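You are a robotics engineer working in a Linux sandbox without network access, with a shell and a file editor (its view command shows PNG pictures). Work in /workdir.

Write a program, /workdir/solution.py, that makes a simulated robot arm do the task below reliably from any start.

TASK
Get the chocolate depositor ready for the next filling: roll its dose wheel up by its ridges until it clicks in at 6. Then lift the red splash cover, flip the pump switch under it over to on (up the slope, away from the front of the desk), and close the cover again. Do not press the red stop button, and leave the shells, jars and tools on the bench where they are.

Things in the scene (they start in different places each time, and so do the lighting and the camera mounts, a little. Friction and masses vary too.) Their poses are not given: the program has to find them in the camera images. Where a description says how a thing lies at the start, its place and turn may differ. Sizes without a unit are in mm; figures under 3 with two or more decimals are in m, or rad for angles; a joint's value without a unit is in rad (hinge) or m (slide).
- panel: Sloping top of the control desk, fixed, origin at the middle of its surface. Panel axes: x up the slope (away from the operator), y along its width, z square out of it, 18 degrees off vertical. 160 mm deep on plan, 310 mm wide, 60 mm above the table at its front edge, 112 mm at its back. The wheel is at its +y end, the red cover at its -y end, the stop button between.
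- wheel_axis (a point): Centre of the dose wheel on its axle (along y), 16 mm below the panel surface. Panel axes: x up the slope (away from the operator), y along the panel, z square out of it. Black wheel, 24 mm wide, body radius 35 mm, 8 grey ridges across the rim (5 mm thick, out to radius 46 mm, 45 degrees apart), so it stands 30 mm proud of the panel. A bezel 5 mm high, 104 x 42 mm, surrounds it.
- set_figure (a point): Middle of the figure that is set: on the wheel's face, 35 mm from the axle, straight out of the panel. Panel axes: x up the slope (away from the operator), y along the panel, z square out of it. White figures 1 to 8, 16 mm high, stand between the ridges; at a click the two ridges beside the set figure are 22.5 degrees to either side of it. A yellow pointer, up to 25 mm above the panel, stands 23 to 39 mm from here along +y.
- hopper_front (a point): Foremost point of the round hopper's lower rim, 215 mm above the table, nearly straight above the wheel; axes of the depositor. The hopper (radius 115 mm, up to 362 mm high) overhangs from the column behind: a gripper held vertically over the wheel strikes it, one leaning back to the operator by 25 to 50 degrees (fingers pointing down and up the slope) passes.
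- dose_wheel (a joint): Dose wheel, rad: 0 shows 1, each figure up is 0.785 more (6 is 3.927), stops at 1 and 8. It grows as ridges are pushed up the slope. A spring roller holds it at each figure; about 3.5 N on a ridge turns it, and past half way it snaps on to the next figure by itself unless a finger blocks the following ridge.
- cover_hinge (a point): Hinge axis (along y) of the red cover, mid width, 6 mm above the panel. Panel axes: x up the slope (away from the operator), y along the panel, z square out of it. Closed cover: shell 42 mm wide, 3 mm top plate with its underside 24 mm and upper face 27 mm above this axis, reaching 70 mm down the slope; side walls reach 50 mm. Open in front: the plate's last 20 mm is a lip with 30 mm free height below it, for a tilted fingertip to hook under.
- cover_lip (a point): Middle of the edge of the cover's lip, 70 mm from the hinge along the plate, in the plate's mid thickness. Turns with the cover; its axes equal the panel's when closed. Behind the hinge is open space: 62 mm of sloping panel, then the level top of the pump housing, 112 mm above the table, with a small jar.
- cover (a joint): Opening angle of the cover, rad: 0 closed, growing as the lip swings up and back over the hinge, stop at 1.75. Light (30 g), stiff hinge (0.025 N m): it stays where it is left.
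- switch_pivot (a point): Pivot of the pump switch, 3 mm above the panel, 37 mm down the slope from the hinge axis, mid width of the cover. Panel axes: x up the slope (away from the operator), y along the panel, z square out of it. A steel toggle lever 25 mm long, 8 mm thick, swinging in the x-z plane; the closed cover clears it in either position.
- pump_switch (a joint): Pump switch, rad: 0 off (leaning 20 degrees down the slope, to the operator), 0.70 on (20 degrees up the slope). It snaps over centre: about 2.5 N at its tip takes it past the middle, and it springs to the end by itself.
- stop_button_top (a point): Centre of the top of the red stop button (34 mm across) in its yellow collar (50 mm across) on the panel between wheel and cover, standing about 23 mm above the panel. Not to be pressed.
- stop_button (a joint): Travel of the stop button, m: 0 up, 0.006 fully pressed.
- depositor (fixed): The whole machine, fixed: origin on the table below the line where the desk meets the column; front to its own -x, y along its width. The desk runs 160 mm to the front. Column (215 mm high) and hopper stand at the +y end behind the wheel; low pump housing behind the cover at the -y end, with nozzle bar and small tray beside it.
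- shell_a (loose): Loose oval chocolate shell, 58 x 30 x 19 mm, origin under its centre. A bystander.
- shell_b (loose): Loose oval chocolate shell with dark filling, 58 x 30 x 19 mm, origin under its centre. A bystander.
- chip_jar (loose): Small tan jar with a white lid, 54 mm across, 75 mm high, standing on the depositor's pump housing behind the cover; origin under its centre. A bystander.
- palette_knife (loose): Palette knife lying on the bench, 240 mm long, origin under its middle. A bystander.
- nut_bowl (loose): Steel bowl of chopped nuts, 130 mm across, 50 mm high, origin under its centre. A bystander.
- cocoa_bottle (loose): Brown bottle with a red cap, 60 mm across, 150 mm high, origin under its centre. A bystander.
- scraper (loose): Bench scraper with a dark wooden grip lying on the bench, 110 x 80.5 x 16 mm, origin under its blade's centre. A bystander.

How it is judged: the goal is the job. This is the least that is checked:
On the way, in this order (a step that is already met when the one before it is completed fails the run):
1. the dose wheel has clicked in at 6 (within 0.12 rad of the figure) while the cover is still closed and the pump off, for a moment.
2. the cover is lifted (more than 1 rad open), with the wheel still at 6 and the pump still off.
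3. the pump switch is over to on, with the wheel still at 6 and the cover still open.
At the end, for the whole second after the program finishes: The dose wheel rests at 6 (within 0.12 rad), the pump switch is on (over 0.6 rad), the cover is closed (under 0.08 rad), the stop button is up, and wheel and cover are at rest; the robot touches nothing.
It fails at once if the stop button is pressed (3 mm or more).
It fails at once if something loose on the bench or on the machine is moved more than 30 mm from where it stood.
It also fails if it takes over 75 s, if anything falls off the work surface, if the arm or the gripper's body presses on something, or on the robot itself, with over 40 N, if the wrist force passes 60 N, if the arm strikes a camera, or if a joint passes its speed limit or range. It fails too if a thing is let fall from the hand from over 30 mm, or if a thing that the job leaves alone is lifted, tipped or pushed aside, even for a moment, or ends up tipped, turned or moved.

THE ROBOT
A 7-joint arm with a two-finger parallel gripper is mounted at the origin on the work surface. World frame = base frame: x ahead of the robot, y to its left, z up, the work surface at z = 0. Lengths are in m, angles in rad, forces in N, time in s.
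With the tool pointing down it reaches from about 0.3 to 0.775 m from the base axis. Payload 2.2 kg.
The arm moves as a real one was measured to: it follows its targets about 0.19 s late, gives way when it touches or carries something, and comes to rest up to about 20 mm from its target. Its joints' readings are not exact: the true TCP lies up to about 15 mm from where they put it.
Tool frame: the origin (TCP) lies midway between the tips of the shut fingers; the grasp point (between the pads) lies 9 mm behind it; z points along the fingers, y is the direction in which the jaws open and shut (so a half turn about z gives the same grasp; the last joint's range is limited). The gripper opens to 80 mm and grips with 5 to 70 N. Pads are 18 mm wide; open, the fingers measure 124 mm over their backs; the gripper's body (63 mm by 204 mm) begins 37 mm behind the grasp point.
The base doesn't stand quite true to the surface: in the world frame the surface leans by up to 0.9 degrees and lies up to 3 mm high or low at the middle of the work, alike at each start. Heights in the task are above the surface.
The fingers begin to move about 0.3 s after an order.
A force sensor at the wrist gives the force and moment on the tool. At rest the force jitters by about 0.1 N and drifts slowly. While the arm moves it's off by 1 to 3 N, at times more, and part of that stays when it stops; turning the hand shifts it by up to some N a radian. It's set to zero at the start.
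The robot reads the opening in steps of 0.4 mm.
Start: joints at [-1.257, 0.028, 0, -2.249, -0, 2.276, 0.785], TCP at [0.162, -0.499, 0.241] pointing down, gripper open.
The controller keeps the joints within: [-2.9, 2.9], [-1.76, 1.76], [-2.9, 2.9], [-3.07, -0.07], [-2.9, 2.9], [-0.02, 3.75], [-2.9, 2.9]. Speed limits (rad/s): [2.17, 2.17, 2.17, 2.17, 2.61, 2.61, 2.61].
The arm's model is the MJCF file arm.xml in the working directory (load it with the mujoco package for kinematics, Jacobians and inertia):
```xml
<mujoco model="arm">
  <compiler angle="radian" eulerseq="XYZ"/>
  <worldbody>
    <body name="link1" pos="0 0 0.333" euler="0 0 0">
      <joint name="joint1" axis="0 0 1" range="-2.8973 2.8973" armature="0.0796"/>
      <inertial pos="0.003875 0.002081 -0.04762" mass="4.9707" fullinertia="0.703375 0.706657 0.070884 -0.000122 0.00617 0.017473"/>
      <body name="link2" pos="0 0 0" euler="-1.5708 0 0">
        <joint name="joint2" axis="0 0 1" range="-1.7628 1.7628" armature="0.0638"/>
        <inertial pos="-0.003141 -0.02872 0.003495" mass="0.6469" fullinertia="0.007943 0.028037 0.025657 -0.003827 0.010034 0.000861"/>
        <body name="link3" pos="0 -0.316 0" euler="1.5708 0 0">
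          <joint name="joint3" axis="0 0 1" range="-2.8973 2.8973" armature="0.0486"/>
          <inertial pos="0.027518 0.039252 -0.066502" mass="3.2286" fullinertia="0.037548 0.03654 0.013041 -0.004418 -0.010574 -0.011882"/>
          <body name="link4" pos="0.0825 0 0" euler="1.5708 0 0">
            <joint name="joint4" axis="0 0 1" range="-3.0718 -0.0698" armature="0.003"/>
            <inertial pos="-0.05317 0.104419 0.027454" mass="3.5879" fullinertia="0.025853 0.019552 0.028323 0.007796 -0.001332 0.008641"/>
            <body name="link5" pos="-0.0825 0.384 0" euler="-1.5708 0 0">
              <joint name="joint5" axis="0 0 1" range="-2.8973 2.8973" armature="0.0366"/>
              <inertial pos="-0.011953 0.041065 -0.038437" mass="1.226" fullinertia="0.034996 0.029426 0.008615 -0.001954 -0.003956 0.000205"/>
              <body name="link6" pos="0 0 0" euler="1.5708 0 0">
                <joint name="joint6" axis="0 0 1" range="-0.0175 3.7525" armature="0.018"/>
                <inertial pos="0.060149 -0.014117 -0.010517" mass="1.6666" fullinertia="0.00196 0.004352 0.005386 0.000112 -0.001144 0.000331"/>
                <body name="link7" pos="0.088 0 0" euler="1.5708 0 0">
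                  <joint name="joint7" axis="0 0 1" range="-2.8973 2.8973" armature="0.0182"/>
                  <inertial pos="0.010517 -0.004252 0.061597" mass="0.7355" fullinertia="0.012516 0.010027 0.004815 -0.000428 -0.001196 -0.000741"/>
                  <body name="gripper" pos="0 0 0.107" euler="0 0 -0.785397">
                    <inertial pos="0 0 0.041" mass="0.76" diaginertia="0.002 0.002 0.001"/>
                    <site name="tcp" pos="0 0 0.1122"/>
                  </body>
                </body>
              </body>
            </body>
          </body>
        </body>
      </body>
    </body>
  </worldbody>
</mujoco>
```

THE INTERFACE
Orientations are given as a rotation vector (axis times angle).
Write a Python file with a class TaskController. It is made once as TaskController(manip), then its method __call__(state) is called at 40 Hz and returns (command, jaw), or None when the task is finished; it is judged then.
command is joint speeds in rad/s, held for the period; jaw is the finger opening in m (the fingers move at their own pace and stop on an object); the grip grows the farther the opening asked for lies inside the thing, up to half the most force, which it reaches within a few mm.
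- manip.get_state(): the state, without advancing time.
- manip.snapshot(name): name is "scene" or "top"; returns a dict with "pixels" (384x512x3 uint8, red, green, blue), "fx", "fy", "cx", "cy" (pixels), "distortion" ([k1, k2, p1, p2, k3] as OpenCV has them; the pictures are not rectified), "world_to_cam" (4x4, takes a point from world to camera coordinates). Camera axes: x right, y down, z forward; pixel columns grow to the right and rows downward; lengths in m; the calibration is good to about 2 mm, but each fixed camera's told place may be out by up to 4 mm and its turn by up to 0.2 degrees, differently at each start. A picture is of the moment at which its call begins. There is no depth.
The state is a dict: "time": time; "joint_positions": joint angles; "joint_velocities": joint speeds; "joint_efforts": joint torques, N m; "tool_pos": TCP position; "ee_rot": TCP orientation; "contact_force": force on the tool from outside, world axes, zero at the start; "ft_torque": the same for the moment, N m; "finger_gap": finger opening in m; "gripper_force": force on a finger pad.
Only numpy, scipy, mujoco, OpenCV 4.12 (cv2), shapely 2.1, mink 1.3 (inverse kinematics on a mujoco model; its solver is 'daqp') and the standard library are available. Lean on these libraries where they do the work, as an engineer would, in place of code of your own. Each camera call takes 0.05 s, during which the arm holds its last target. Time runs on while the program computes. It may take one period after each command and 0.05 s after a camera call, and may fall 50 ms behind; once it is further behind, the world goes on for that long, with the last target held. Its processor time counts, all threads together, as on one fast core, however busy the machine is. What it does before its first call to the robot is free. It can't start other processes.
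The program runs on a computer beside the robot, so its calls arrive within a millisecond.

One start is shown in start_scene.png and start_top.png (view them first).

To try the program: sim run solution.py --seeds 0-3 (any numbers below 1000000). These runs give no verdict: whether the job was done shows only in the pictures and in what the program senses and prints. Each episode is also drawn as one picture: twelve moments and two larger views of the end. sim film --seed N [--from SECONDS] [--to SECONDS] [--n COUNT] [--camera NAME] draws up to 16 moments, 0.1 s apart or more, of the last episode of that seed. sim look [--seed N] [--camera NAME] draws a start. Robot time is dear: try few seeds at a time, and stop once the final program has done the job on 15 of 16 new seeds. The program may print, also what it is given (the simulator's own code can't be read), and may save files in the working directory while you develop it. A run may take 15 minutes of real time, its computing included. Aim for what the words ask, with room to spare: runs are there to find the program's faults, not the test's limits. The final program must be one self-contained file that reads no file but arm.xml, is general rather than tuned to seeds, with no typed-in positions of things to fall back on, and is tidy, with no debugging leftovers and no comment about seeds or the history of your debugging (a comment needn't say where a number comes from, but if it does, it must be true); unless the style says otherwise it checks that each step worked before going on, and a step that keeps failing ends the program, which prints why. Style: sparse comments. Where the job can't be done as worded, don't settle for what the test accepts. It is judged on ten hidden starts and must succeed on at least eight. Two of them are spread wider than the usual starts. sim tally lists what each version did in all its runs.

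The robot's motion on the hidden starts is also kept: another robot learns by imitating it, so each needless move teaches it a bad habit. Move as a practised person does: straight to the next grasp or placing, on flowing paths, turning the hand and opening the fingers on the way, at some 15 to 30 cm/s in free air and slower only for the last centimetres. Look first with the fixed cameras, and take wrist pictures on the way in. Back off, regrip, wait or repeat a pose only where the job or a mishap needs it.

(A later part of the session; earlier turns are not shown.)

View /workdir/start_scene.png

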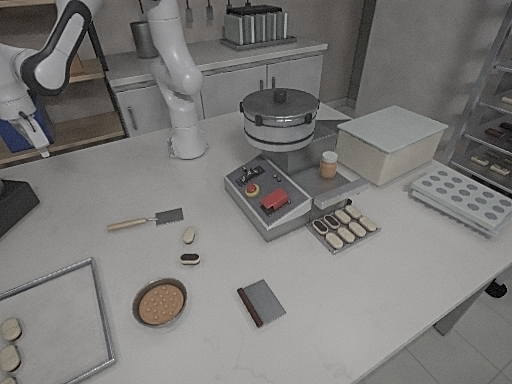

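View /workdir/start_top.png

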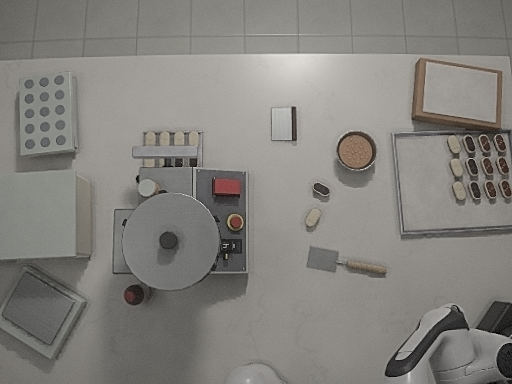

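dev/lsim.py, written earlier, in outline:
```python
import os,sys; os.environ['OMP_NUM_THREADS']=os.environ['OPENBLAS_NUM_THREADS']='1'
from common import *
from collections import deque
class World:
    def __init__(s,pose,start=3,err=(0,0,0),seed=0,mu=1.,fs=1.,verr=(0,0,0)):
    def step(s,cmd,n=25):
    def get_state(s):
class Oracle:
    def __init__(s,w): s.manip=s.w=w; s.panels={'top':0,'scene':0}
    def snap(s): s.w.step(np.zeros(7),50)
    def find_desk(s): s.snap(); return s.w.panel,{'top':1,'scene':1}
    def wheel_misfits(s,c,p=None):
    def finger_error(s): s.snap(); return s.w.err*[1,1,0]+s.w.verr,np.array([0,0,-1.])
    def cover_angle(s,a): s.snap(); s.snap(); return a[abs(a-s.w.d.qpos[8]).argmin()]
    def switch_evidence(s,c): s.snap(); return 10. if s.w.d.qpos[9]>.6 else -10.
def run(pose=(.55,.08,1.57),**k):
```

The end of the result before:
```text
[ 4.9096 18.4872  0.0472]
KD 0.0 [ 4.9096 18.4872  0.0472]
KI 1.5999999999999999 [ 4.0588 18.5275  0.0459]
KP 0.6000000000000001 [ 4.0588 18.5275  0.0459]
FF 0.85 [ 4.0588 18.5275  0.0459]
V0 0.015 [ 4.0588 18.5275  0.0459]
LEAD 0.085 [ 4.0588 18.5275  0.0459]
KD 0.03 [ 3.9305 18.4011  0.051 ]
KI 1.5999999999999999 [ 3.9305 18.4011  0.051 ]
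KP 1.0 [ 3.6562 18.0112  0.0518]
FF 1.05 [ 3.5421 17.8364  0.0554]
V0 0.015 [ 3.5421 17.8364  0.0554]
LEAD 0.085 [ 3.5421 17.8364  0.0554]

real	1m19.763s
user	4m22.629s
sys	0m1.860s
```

```bash
cd /workdir/dev; sed -i 's/KP, KI, FF, V0, KD, AL = .*/KP, KI, FF, V0, KD, AL = .7, 1.6, .9, .015, .03, .6/' ../solution.py; cat > t1.py <<'E'
from lsim import *
for p in [(.55,.08,1.57),(.5,.15,1.15),(.6,-.02,1.85),(.48,-.05,1.1),(.64,.19,2.0),(.48,.19,2.0),(.64,.19,1.05)][::-1]:
    w,c,L=run(p); print(p,L[-1,[0,10,11,12]],{k:round(v) for k,v in w.hits.items()},w.mins,L[:,20:27].min(0).round(1),L[:,20:27].max(0).round(1),abs(L[:,4:7]).max(0))
show(L)
E
python t1.py
```

View /tmp/a.png

```text
1.3
0.0
Done: dose at 6, pump on, cover closed.
(0.64, 0.19, 1.05) [19.05    5.9993 -0.0003  0.7021] {('pad', 'panel'): 23, ('finger', 'panel'): 23, ('pad', 'ridge'): 73, ('finger', 'ridge'): 35, ('pad', 'wheel'): 13, ('finger', 'wheel'): 14, ('pad', 'cover'): 1, ('finger', 'cover'): 10, ('pad', 'lever'): 5} {('btn', 'hand'): (25, 14.9), ('hop', 'arm'): (37, 6.1), ('hop', 'hand'): (26, 16.4), ('btn', 'arm'): (88, 7.5)} [-1.3 -0.  -0.  -2.6  0.   2.   0.8] [ 0.3  0.7  0.1 -1.5  1.9  2.6  2. ] [6.4211 6.1085 4.2381]
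1.3
0.0
Done: dose at 6, pump on, cover closed.
(0.48, 0.19, 2.0) [18.775   6.0142 -0.0005  0.7021] {('finger', 'panel'): 15, ('pad', 'panel'): 15, ('pad', 'ridge'): 87, ('finger', 'ridge'): 37, ('pad', 'wheel'): 9, ('finger', 'wheel'): 9, ('pad', 'cover'): 8, ('finger', 'cover'): 8, ('pad', 'lever'): 4} {('btn', 'hand'): (24, 14.7), ('hop', 'arm'): (38, 5.8), ('hop', 'hand'): (25, 16.2), ('btn', 'arm'): (88, 5.5)} [-1.3  0.  -0.  -2.3  0.   1.6  0.8] [ 0.2  0.8  0.1 -1.4  0.9  2.3  1.6] [6.028  8.6873 2.9474]
0.0
0.0
Done: dose at 6, pump on, cover closed.
(0.64, 0.19, 2.0) [19.1     6.0131  0.     -0.0022] {('pad', 'panel'): 14, ('finger', 'panel'): 14, ('pad', 'ridge'): 79, ('finger', 'ridge'): 37, ('finger', 'wheel'): 8, ('pad', 'wheel'): 8} {('btn', 'hand'): (25, 5.8), ('hop', 'arm'): (34, 9.5), ('hop', 'hand'): (12, 17.9), ('btn', 'arm'): (88, 5.8)} [-1.3  0.  -0.  -2.3 -0.1  0.7  0.8] [ 0.5  1.5  1.3 -0.3  0.8  2.3  2. ] [787.6241 869.0628 583.8983]
1.3
0.0
Done: dose at 6, pump on, cover closed.
(0.48, -0.05, 1.1) [18.125   6.0153  0.      0.7022] {('pad', 'panel'): 24, ('finger', 'panel'): 25, ('pad', 'ridge'): 57, ('finger', 'ridge'): 26, ('pad', 'wheel'): 12, ('finger', 'wheel'): 12, ('pad', 'cover'): 9, ('finger', 'cover'): 9, ('pad', 'lever'): 4} {('btn', 'hand'): (23, 14.0), ('hop', 'arm'): (40, 5.2), ('hop', 'hand'): (25, 15.6), ('btn', 'arm'): (88, 4.8)} [-1.3  0.  -0.  -2.7  0.   1.9  0.8] [-0.4  0.6  0.1 -2.   1.4  2.3  1.6] [6.1355 6.4877 4.1468]
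1.4000000000000001
0.4
Done: dose at 6, pump on, cover closed.
(0.6, -0.02, 1.85) [18.475   6.0105  0.3558  0.7021] {('pad', 'panel'): 12, ('finger', 'panel'): 12, ('pad', 'ridge'): 78, ('finger', 'ridge'): 31, ('finger', 'wheel'): 8, ('pad', 'wheel'): 8, ('finger', 'cover'): 19, ('pad', 'cover'): 16, ('pad', 'lever'): 4, ('arm', 'hopper'): 57} {('btn', 'hand'): (23, 14.3), ('hop', 'arm'): (0, 18.4), ('hop', 'hand'): (13, 16.0), ('btn', 'arm'): (88, 5.2)} [-1.3  0.  -0.  -2.2  0.   1.1  0.8] [-0.1  1.5  0.3 -0.2  0.7  2.3  1.8] [ 61.4038 236.2761  79.7046]
1.3
0.0
Done: dose at 6, pump on, cover closed.
(0.5, 0.15, 1.15) [18.7     6.0166 -0.0001  0.7017] {('pad', 'panel'): 21, ('finger', 'panel'): 21, ('pad', 'ridge'): 87, ('finger', 'ridge'): 49, ('pad', 'wheel'): 12, ('finger', 'wheel'): 12, ('pad', 'cover'): 10, ('finger', 'cover'): 11, ('pad', 'lever'): 5} {('btn', 'hand'): (24, 14.6), ('hop', 'arm'): (40, 5.7), ('hop', 'hand'): (26, 16.1), ('btn', 'arm'): (88, 5.4)} [-1.3 -0.1 -0.  -2.8  0.   2.   0.8] [ 0.2  0.5  0.1 -2.   1.9  2.5  1.7] [6.9267 6.0793 3.8685]
1.3
0.0
Done: dose at 6, pump on, cover closed.
(0.55, 0.08, 1.57) [18.55    6.0164 -0.0006  0.7021] {('finger', 'panel'): 18, ('pad', 'panel'): 18, ('pad', 'ridge'): 79, ('finger', 'ridge'): 34, ('pad', 'wheel'): 10, ('finger', 'wheel'): 10, ('pad', 'cover'): 7, ('finger', 'cover'): 8, ('pad', 'lever'): 4} {('btn', 'hand'): (24, 14.4), ('hop', 'arm'): (38, 9.0), ('hop', 'hand'): (25, 15.9), ('btn', 'arm'): (88, 5.3)} [-1.3  0.  -0.  -2.3  0.   1.7  0.8] [-0.1  0.8  0.1 -1.4  1.1  2.3  1.7] [6.1911 8.311  3.8693]
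```

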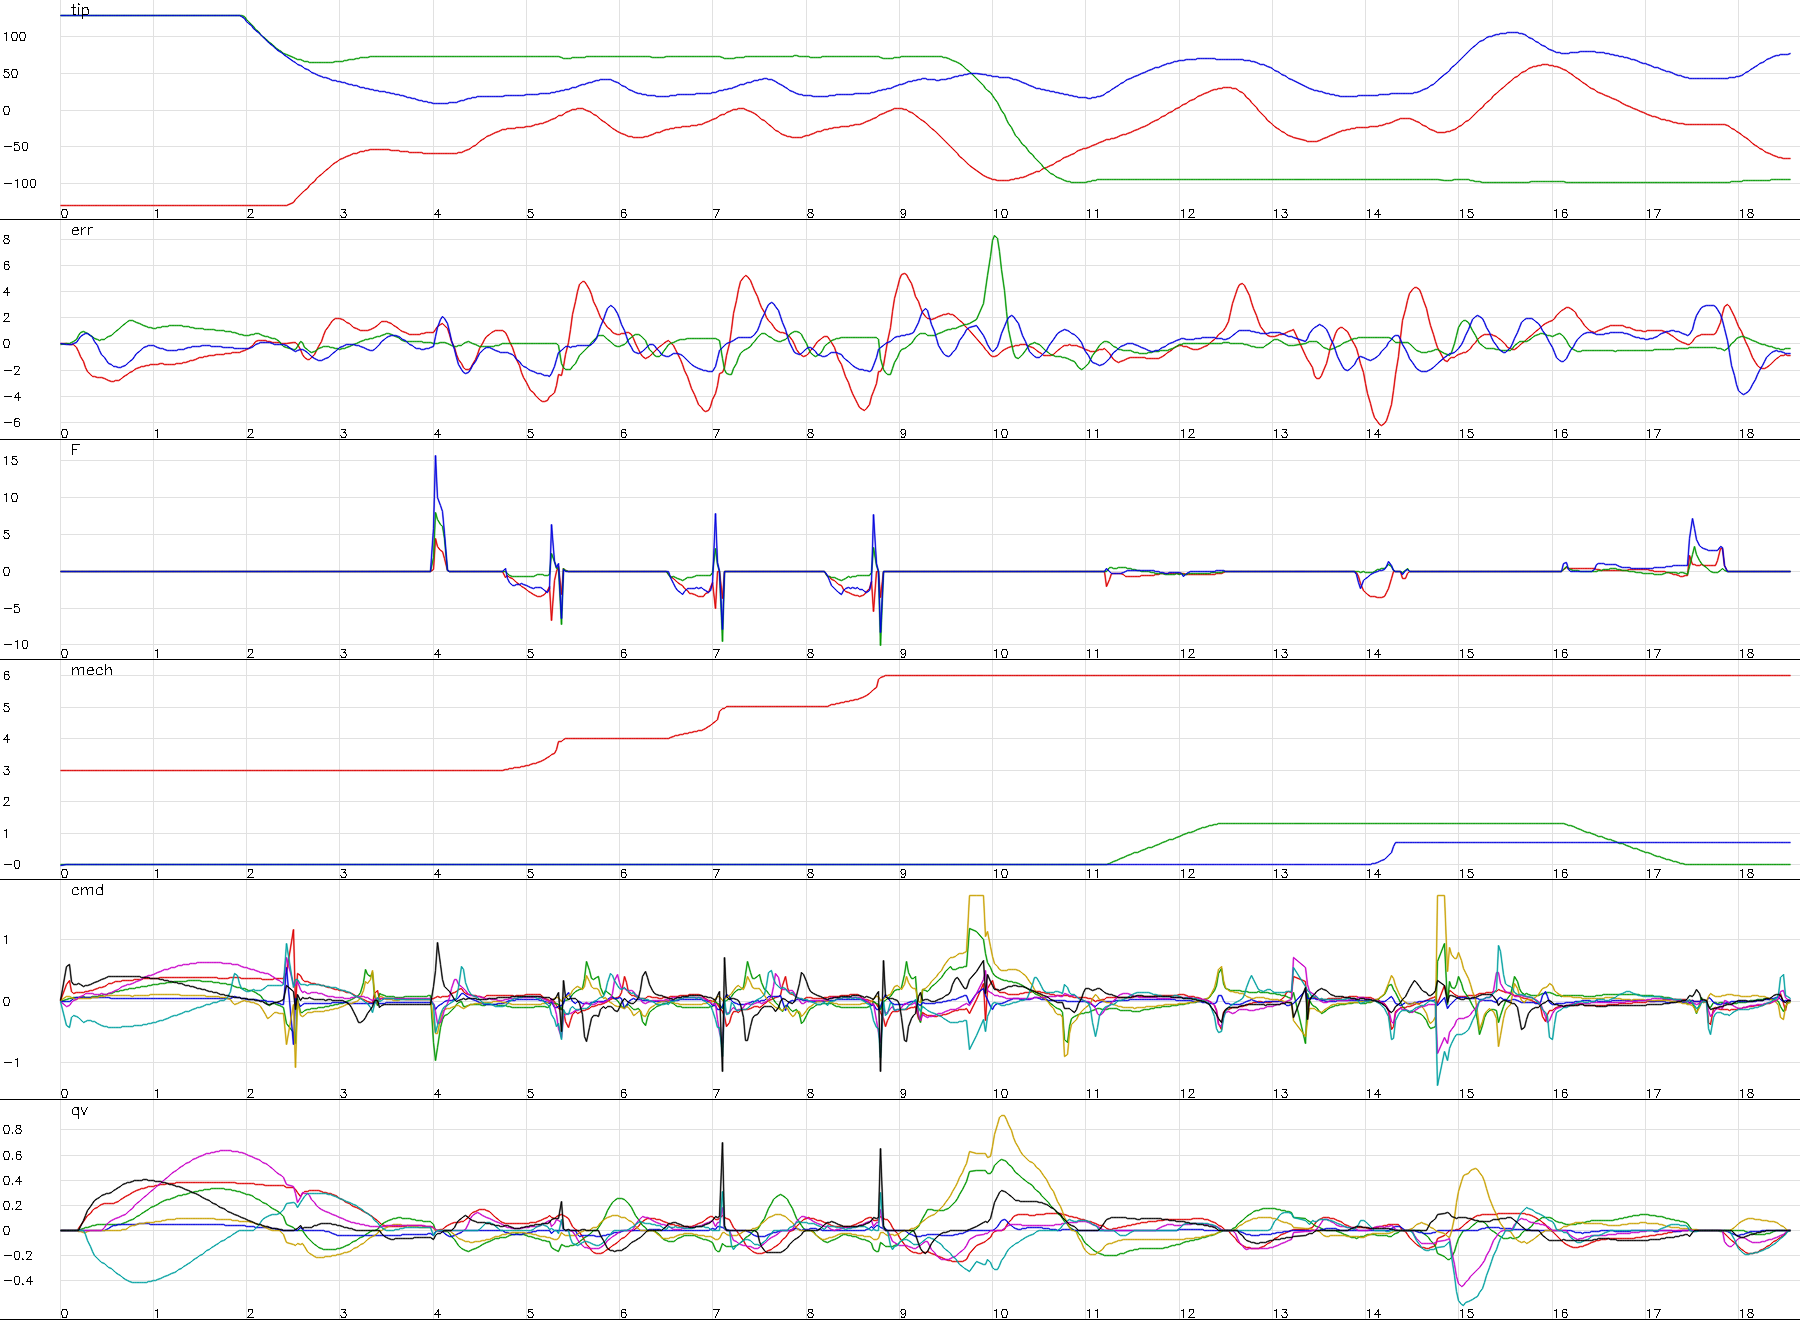

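```bash
cd /workdir/dev; cat > reach.py <<'E'
from lsim import *
C0,q=pickle.load(open('data/ds.pkl','rb')); A=np.array([c[0][1][:3] for c in C0]); print(np.corrcoef(A.T), np.percentile(A,[0,3,50,97,100],axis=0))
def pose(P,place,lean,swing,spin=0):
    R=Rot.from_euler('ZYZ',[P.yaw+np.radians(swing),-np.radians(lean),np.radians(spin)]).as_matrix()
    return P.to_world(place)-R[:,0]*.009,R
def dist(P,*a):
    p,R=pose(P,*a); w=p+.2192*R[:,2]-[0,0,.333]; ax=w@R[:,2]; return np.hypot(ax,np.sqrt(w@w-ax*ax)-.088)
w=World((0,0,0)); m,d=w.m,w.d; g=m.body('gripper').id
spec=mujoco.MjSpec.from_file('arm.xml'); mk=S.MockUp.__new__(S.MockUp); mk.build_desk(spec); h=spec.worldbody.add_body(mocap=True)
mk.box(h,'hand',(0,0,79),(19,102,33)); mk.box(h,'hand',(0,0,90),(31.5,102,24)); m=spec.compile(); d=mujoco.MjData(m); kinds=[m.geom(i).name.split()[0] for i in range(m.ngeom)]
def clear(*a):
    P=S.Panel(0,0,0); p,R=pose(P,*a); d.mocap_pos[:]=[P.origin,p]; d.mocap_quat[:]=Rot.from_matrix([P.axes,R]).as_quat(scalar_first=True); mujoco.mj_forward(m,d)
    return [round(min(mujoco.mj_geomDistance(m,d,i,kinds.index(k),.2,None) for i in range(m.ngeom) if kinds[i]=='hand')*1e3) for k in ('hopper','button','panel')]
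Ps=[S.Panel(*a) for a in A]; ex=[S.Panel(*a) for a in [(.62,-.03,1.95),(.62,.17,1.95),(.65,-.06,2.05),(.65,.2,2.05)]]
for name,f in dict(lip=lambda l:S.under_lip(0,l)-(12,0,0),open=lambda l:S.under_lip(1.3,l),switch=lambda l:S.PIVOT+(6,0,18),behind=lambda l:S.over_lip(1.3,l,9)+(0,-4,0),over=lambda l:S.over_lip(1.3,l,9)+(-12,-4,22),shut=lambda l:S.over_lip(0,l)).items():
    print(name)
    for l,sw,sp in [(55,0,0),(50,14,0),(50,0,0),(40,0,0),(30,0,0),(50,-20,0),(50,-35,0),(40,-20,0),(40,-35,0),(40,-35,20),(50,-20,25),(40,-20,40),(30,0,30),(30,-30,60),(40,-30,60),(40,-40,90)]:
        D_=[dist(P,f(l),l,sw,sp) for P in Ps]; print('  ',l,sw,sp,np.percentile(D_,[50,90,100]).round(3),np.round([dist(P,f(l),l,sw,sp) for P in ex],3),clear(f(l),l,sw,sp))
E
python reach.py
```

```text
[[ 1.      0.0013 -0.0522]
 [ 0.0013  1.      0.0124]
 [-0.0522  0.0124  1.    ]] [[ 0.474  -0.0655  1.0682]
 [ 0.4846 -0.0537  1.1023]
 [ 0.5484  0.0768  1.5604]
 [ 0.6228  0.173   1.9407]
 [ 0.6382  0.1946  2.016 ]]
lip
   55 0 0 [0.593 0.668 0.732] [0.757 0.722 0.809 0.771] [113, 44, 45]
   50 14 0 [0.629 0.702 0.758] [0.784 0.757 0.832 0.804] [130, 62, 41]
   50 0 0 [0.587 0.66  0.722] [0.747 0.716 0.798 0.764] [108, 44, 48]
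   40 0 0 [0.582 0.65  0.702] [0.727 0.702 0.776 0.75 ] [99, 43, 54]
   30 0 0 [0.572 0.643 0.682] [0.707 0.69  0.752 0.736] [88, 43, 0]
   50 -20 0 [0.534 0.602 0.663] [0.689 0.656 0.741 0.703] [81, 16, 33]
   50 -35 0 [0.499 0.565 0.619] [0.644 0.614 0.696 0.661] [58, 1, 24]
   40 -20 0 [0.531 0.601 0.652] [0.678 0.652 0.728 0.699] [69, 20, 40]
   40 -35 0 [0.505 0.57  0.614] [0.64  0.616 0.689 0.662] [45, 8, 0]
   40 -35 20 [0.508 0.572 0.617] [0.643 0.619 0.692 0.665] [72, 3, 20]
   50 -20 25 [0.537 0.606 0.667] [0.692 0.659 0.744 0.707] [122, 20, 0]
   40 -20 40 [0.537 0.607 0.657] [0.683 0.657 0.732 0.704] [127, 38, 32]
   30 0 30 [0.576 0.647 0.685] [0.71  0.694 0.755 0.74 ] [131, 60, 0]
   30 -30 60 [0.529 0.593 0.63 ] [0.655 0.639 0.701 0.684] [114, 48, 41]
   40 -30 60 [0.52  0.587 0.634] [0.659 0.635 0.709 0.682] [122, 46, 31]
   40 -40 90 [0.506 0.57  0.611] [0.636 0.616 0.685 0.661] [90, 56, 39]
open
   55 0 0 [0.571 0.643 0.688] [0.713 0.692 0.761 0.738] [30, 66, 89]
   50 14 0 [0.613 0.683 0.719] [0.744 0.73  0.788 0.775] [49, 77, 89]
   50 0 0 [0.571 0.64  0.68 ] [0.705 0.687 0.751 0.733] [26, 70, 93]
   40 0 0 [0.569 0.631 0.663] [0.688 0.678 0.731 0.722] [17, 79, 101]
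   30 0 0 [0.567 0.628 0.655] [0.671 0.669 0.711 0.712] [7, 86, 108]
   50 -20 0 [0.518 0.579 0.618] [0.644 0.625 0.692 0.671] [-9, 69, 82]
   50 -35 0 [0.487 0.541 0.572] [0.598 0.584 0.645 0.628] [-28, 71, 0]
   40 -20 0 [0.521 0.581 0.611] [0.636 0.625 0.681 0.67 ] [-15, 78, 90]
   40 -35 0 [0.492 0.55  0.575] [0.597 0.59  0.641 0.633] [-29, 83, 81]
   40 -35 20 [0.495 0.553 0.578] [0.6   0.593 0.644 0.636] [-20, 60, 0]
   50 -20 25 [0.522 0.583 0.622] [0.647 0.629 0.695 0.675] [27, 39, 0]
   40 -20 40 [0.526 0.587 0.616] [0.641 0.631 0.686 0.675] [40, 48, 71]
   30 0 30 [0.572 0.633 0.659] [0.675 0.674 0.714 0.716] [51, 77, 98]
   30 -30 60 [0.517 0.575 0.602] [0.617 0.617 0.657 0.659] [42, 61, 84]
   40 -30 60 [0.512 0.568 0.594] [0.617 0.609 0.661 0.653] [48, 43, 65]
   40 -40 90 [0.491 0.55  0.575] [0.594 0.59  0.637 0.633] [48, 42, 0]
switch
   55 0 0 [0.584 0.652 0.705] [0.73  0.704 0.779 0.751] [75, 18, 41]
   50 14 0 [0.619 0.691 0.733] [0.758 0.74  0.803 0.786] [89, 39, 41]
   50 0 0 [0.577 0.649 0.695] [0.72  0.698 0.768 0.745] [69, 22, 0]
   40 0 0 [0.573 0.64  0.676] [0.701 0.686 0.746 0.732] [57, 30, 53]
   30 0 0 [0.567 0.631 0.66 ] [0.682 0.675 0.723 0.719] [43, 37, 60]
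   50 -20 0 [0.527 0.591 0.635] [0.661 0.638 0.71  0.684] [41, 11, 33]
   50 -35 0 [0.494 0.552 0.59 ] [0.616 0.597 0.664 0.642] [22, 14, 24]
   40 -20 0 [0.529 0.589 0.625] [0.651 0.635 0.697 0.68 ] [25, 19, 41]
   40 -35 0 [0.501 0.557 0.587] [0.612 0.6   0.658 0.644] [10, 24, 0]
   40 -35 20 [0.503 0.56  0.59 ] [0.615 0.603 0.661 0.647] [35, 0, 0]
   50 -20 25 [0.53  0.595 0.639] [0.664 0.642 0.713 0.688] [82, -5, 14]
   40 -20 40 [0.534 0.595 0.63 ] [0.656 0.641 0.701 0.686] [85, 7, 23]
   30 0 30 [0.571 0.635 0.664] [0.685 0.679 0.726 0.723] [89, 35, 51]
   30 -30 60 [0.527 0.584 0.609] [0.629 0.624 0.671 0.667] [73, 13, 36]
   40 -30 60 [0.515 0.575 0.607] [0.632 0.619 0.678 0.664] [83, 6, 0]
   40 -40 90 [0.504 0.56  0.586] [0.609 0.6   0.654 0.644] [62, 27, 17]
behind
   55 0 0 [0.574 0.64  0.677] [0.702 0.687 0.748 0.732] [4, 87, 104]
   50 14 0 [0.616 0.679 0.711] [0.735 0.726 0.776 0.771] [27, 92, 102]
   50 0 0 [0.574 0.636 0.669] [0.695 0.682 0.739 0.727] [1, 90, 107]
   40 0 0 [0.571 0.633 0.66 ] [0.679 0.675 0.72  0.718] [-5, 95, 111]
   30 0 0 [0.567 0.626 0.653] [0.663 0.668 0.699 0.709] [-12, 101, 114]
   50 -20 0 [0.519 0.577 0.607] [0.632 0.621 0.678 0.665] [-28, 94, 95]
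   50 -35 0 [0.482 0.54  0.565] [0.586 0.58  0.631 0.623] [-40, 98, 86]
   40 -20 0 [0.524 0.582 0.607] [0.626 0.622 0.668 0.665] [-31, 103, 99]
   40 -35 0 [0.489 0.546 0.572] [0.587 0.587 0.628 0.629] [-40, 108, 90]
   40 -35 20 [0.492 0.549 0.575] [0.59  0.59  0.631 0.632] [-41, 87, 79]
   50 -20 25 [0.522 0.581 0.61 ] [0.636 0.625 0.681 0.669] [-3, 60, 0]
   40 -20 40 [0.529 0.588 0.613] [0.632 0.628 0.673 0.671] [13, 59, 81]
   30 0 30 [0.571 0.63  0.657] [0.666 0.672 0.703 0.713] [28, 83, 0]
   30 -30 60 [0.516 0.577 0.601] [0.608 0.616 0.645 0.656] [18, 68, 90]
   40 -30 60 [0.507 0.565 0.592] [0.608 0.607 0.649 0.649] [25, 53, 74]
   40 -40 90 [0.489 0.548 0.573] [0.585 0.588 0.625 0.629] [35, 53, 73]
over
   55 0 0 [0.573 0.644 0.687] [0.713 0.692 0.76  0.739] [20, 105, 126]
   50 14 0 [0.617 0.685 0.719] [0.745 0.732 0.788 0.777] [42, 113, 124]
   50 0 0 [0.574 0.642 0.68 ] [0.705 0.688 0.751 0.734] [16, 108, 129]
   40 0 0 [0.571 0.634 0.665] [0.689 0.68  0.732 0.725] [10, 113, 133]
   30 0 0 [0.572 0.632 0.658] [0.673 0.673 0.711 0.715] [2, 118, 136]
   50 -20 0 [0.519 0.579 0.617] [0.643 0.626 0.69  0.671] [-15, 109, 117]
   50 -35 0 [0.487 0.542 0.57 ] [0.596 0.584 0.643 0.628] [-30, 111, 108]
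   40 -20 0 [0.524 0.584 0.612] [0.637 0.627 0.68  0.671] [-19, 114, 121]
   40 -35 0 [0.493 0.551 0.577] [0.597 0.591 0.64  0.634] [-30, 119, 112]
   40 -35 20 [0.496 0.554 0.58 ] [0.6   0.594 0.643 0.637] [-28, 95, 101]
   50 -20 25 [0.523 0.583 0.621] [0.646 0.63  0.693 0.675] [6, 76, 97]
   40 -20 40 [0.53  0.59  0.618] [0.642 0.633 0.685 0.677] [22, 80, 103]
   30 0 30 [0.577 0.636 0.662] [0.676 0.677 0.715 0.719] [44, 105, 127]
   30 -30 60 [0.521 0.579 0.605] [0.618 0.62  0.657 0.662] [31, 89, 0]
   40 -30 60 [0.514 0.571 0.596] [0.618 0.611 0.661 0.655] [34, 74, 0]
   40 -40 90 [0.493 0.551 0.577] [0.594 0.592 0.636 0.634] [46, 73, 95]
shut
   55 0 0 [0.584 0.655 0.714] [0.74  0.709 0.79  0.757] [78, 44, 64]
   50 14 0 [0.624 0.692 0.742] [0.767 0.745 0.814 0.792] [95, 63, 62]
   50 0 0 [0.582 0.649 0.704] [0.73  0.703 0.779 0.75 ] [71, 46, 0]
   40 0 0 [0.571 0.643 0.684] [0.709 0.69  0.755 0.736] [59, 49, 0]
   30 0 0 [0.569 0.632 0.664] [0.689 0.679 0.731 0.723] [48, 53, 0]
   50 -20 0 [0.522 0.592 0.644] [0.67  0.642 0.721 0.689] [42, 32, 0]
   50 -35 0 [0.493 0.555 0.599] [0.624 0.6   0.675 0.646] [20, 27, 46]
   40 -20 0 [0.527 0.593 0.633] [0.658 0.639 0.706 0.685] [30, 37, 60]
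   40 -35 0 [0.498 0.557 0.594] [0.62  0.603 0.667 0.648] [7, 34, 51]
   40 -35 20 [0.501 0.56  0.597] [0.623 0.606 0.67  0.651] [31, 17, 0]
   50 -20 25 [0.525 0.595 0.648] [0.673 0.646 0.724 0.693] [83, 19, 35]
   40 -20 40 [0.533 0.598 0.638] [0.664 0.644 0.711 0.69 ] [90, 27, 42]
   30 0 30 [0.573 0.636 0.668] [0.692 0.683 0.734 0.727] [94, 52, 0]
   30 -30 60 [0.523 0.584 0.612] [0.636 0.627 0.679 0.671] [81, 32, 51]
   40 -30 60 [0.516 0.576 0.614] [0.64  0.623 0.687 0.668] [90, 24, 0]
   40 -40 90 [0.499 0.558 0.591] [0.617 0.603 0.663 0.647] [72, 46, 38]
```

```bash
cd /workdir/dev; cat > reach2.py <<'E'
exec(open('reach.py').read().split("for name,f in")[0])
import itertools
CO=S.box_corners((-9,-15,0),(9,15,0))[::1]
def pose(P,place,lean,roll,spin,side=1):
    E=Rot.from_euler('YXZ',np.radians([-lean,-roll,spin])).as_matrix(); Rp=S.about_y(S.SLOPE)@E
    n=S.finger_axes(lean)[1]; c=CO@Rp.T
    o=Rp[:,0]*9 if side==0 else c[(c@n*side).argmax()]*[1,0,1]
    pose.low=(place-o+c)[:,2].min()
    return P.to_world(place-o),P.axes@Rp
ex=[S.Panel(*a) for a in [(.62,-.03,1.95),(.65,-.06,2.05)]]
B=lambda a,l,g:S.over_lip(a,l,g)-18*S.finger_axes(l)[1]
ph=dict(lip=[(lambda l:S.under_lip(0,l)-(12,0,0),1),(lambda l:S.under_lip(.5,l),1),(lambda l:S.under_lip(1.3,l),1)],switch=[(lambda l:S.PIVOT+(6,0,18),0),(lambda l:S.PIVOT+(-25,0,18),0)],close=[(lambda l:B(1.3,l,9),-1),(lambda l:B(1.3,l,9)+(-12,0,22),-1),(lambda l:B(0,l,0),-1)])
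for name,pts in ph.items():
    print(name); R=[]
    for a in itertools.product([25,30,35,40,45,50],range(0,36,5),range(0,51,5)):
        cl=[];lo=[];ds=[]
        for f,sd in pts: cl.append(clear(f(a[0]),*a,sd)[:2]); lo.append(pose.low); ds.append([dist(P,f(a[0]),*a,sd) for P in ex])
        cl=np.min(cl,0)
        if cl[0]>=24 and cl[1]>=22: R.append((a,np.max(ds,0).round(3),cl,round(min(lo),1)))
    for l in [25,30,35,40,45,50]:
        for r in range(0,36,5):
            x=[k for k in R if k[0][:2]==(l,r)]
            if x and r%10==0: print('  ',*x[0])
E
python reach2.py
```

```text
[[ 1.      0.0013 -0.0522]
 [ 0.0013  1.      0.0124]
 [-0.0522  0.0124  1.    ]] [[ 0.474  -0.0655  1.0682]
 [ 0.4846 -0.0537  1.1023]
 [ 0.5484  0.0768  1.5604]
 [ 0.6228  0.173   1.9407]
 [ 0.6382  0.1946  2.016 ]]
lip
   (25, 0, 15) [0.699 0.743] [25 48] 16.0
   (25, 10, 20) [0.666 0.711] [28 39] 12.0
   (25, 20, 25) [0.635 0.682] [30 31] 8.3
   (25, 30, 35) [0.609 0.656] [32 27] 4.8
   (30, 0, 15) [0.709 0.754] [29 48] 14.0
   (30, 10, 20) [0.675 0.722] [32 38] 9.8
   (30, 20, 20) [0.643 0.691] [26 25] 6.2
   (30, 30, 35) [0.616 0.665] [36 23] 3.6
   (35, 0, 10) [0.719 0.765] [25 45] 12.8
   (35, 10, 15) [0.684 0.733] [26 32] 8.1
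   (35, 20, 20) [0.652 0.702] [30 23] 4.3
   (40, 0, 10) [0.729 0.777] [29 45] 11.2
   (40, 10, 15) [0.694 0.744] [30 31] 6.5
   (40, 20, 30) [0.662 0.713] [48 24] 3.0
   (45, 0, 5) [0.738 0.788] [27 44] 10.9
   (45, 10, 10) [0.703 0.754] [25 26] 5.7
   (45, 20, 40) [0.672 0.724] [59 22] 1.7
   (50, 0, 0) [0.747 0.798] [26 44] 11.1
   (50, 10, 10) [0.712 0.765] [29 26] 4.6
switch
   (25, 0, 0) [0.688 0.73 ] [35 40] 18.8
   (25, 10, 0) [0.654 0.697] [29 22] 16.2
   (25, 20, 50) [0.626 0.67 ] [64 28] 16.3
   (30, 0, 0) [0.698 0.742] [43 37] 17.3
   (30, 10, 40) [0.667 0.712] [85 24] 16.1
   (30, 20, 50) [0.635 0.681] [70 26] 15.4
   (35, 0, 0) [0.708 0.754] [50 34] 15.7
   (35, 10, 40) [0.677 0.724] [91 22] 14.2
   (35, 20, 50) [0.645 0.692] [76 24] 14.5
   (40, 0, 0) [0.718 0.765] [57 30] 14.3
   (40, 10, 45) [0.687 0.736] [96 27] 12.6
   (40, 20, 50) [0.654 0.703] [82 22] 13.6
   (45, 0, 0) [0.729 0.777] [63 26] 12.8
   (45, 10, 45) [0.697 0.747] [100  26] 10.7
   (50, 0, 0) [0.739 0.789] [69 22] 11.5
   (50, 10, 45) [0.707 0.758] [105  26] 8.9
close
   (25, 0, 40) [0.675 0.715] [30 56] 33.0
   (25, 10, 45) [0.64  0.682] [24 44] 32.4
   (30, 0, 35) [0.685 0.727] [27 52] 33.0
   (30, 10, 45) [0.65  0.694] [28 42] 33.0
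   (35, 0, 35) [0.696 0.74 ] [30 51] 33.0
   (35, 10, 40) [0.66  0.706] [26 37] 33.0
   (35, 20, 50) [0.626 0.672] [25 32] 31.9
   (40, 0, 30) [0.706 0.752] [27 48] 33.0
   (40, 10, 40) [0.67  0.718] [28 35] 33.0
   (40, 20, 45) [0.636 0.684] [24 25] 33.0
   (45, 0, 30) [0.717 0.764] [30 46] 33.0
   (45, 10, 35) [0.681 0.73 ] [26 31] 33.0
   (45, 20, 45) [0.645 0.695] [26 24] 33.0
   (50, 0, 25) [0.727 0.776] [26 45] 33.0
   (50, 10, 35) [0.691 0.741] [29 29] 33.0
   (50, 20, 45) [0.655 0.706] [29 23] 33.0
```

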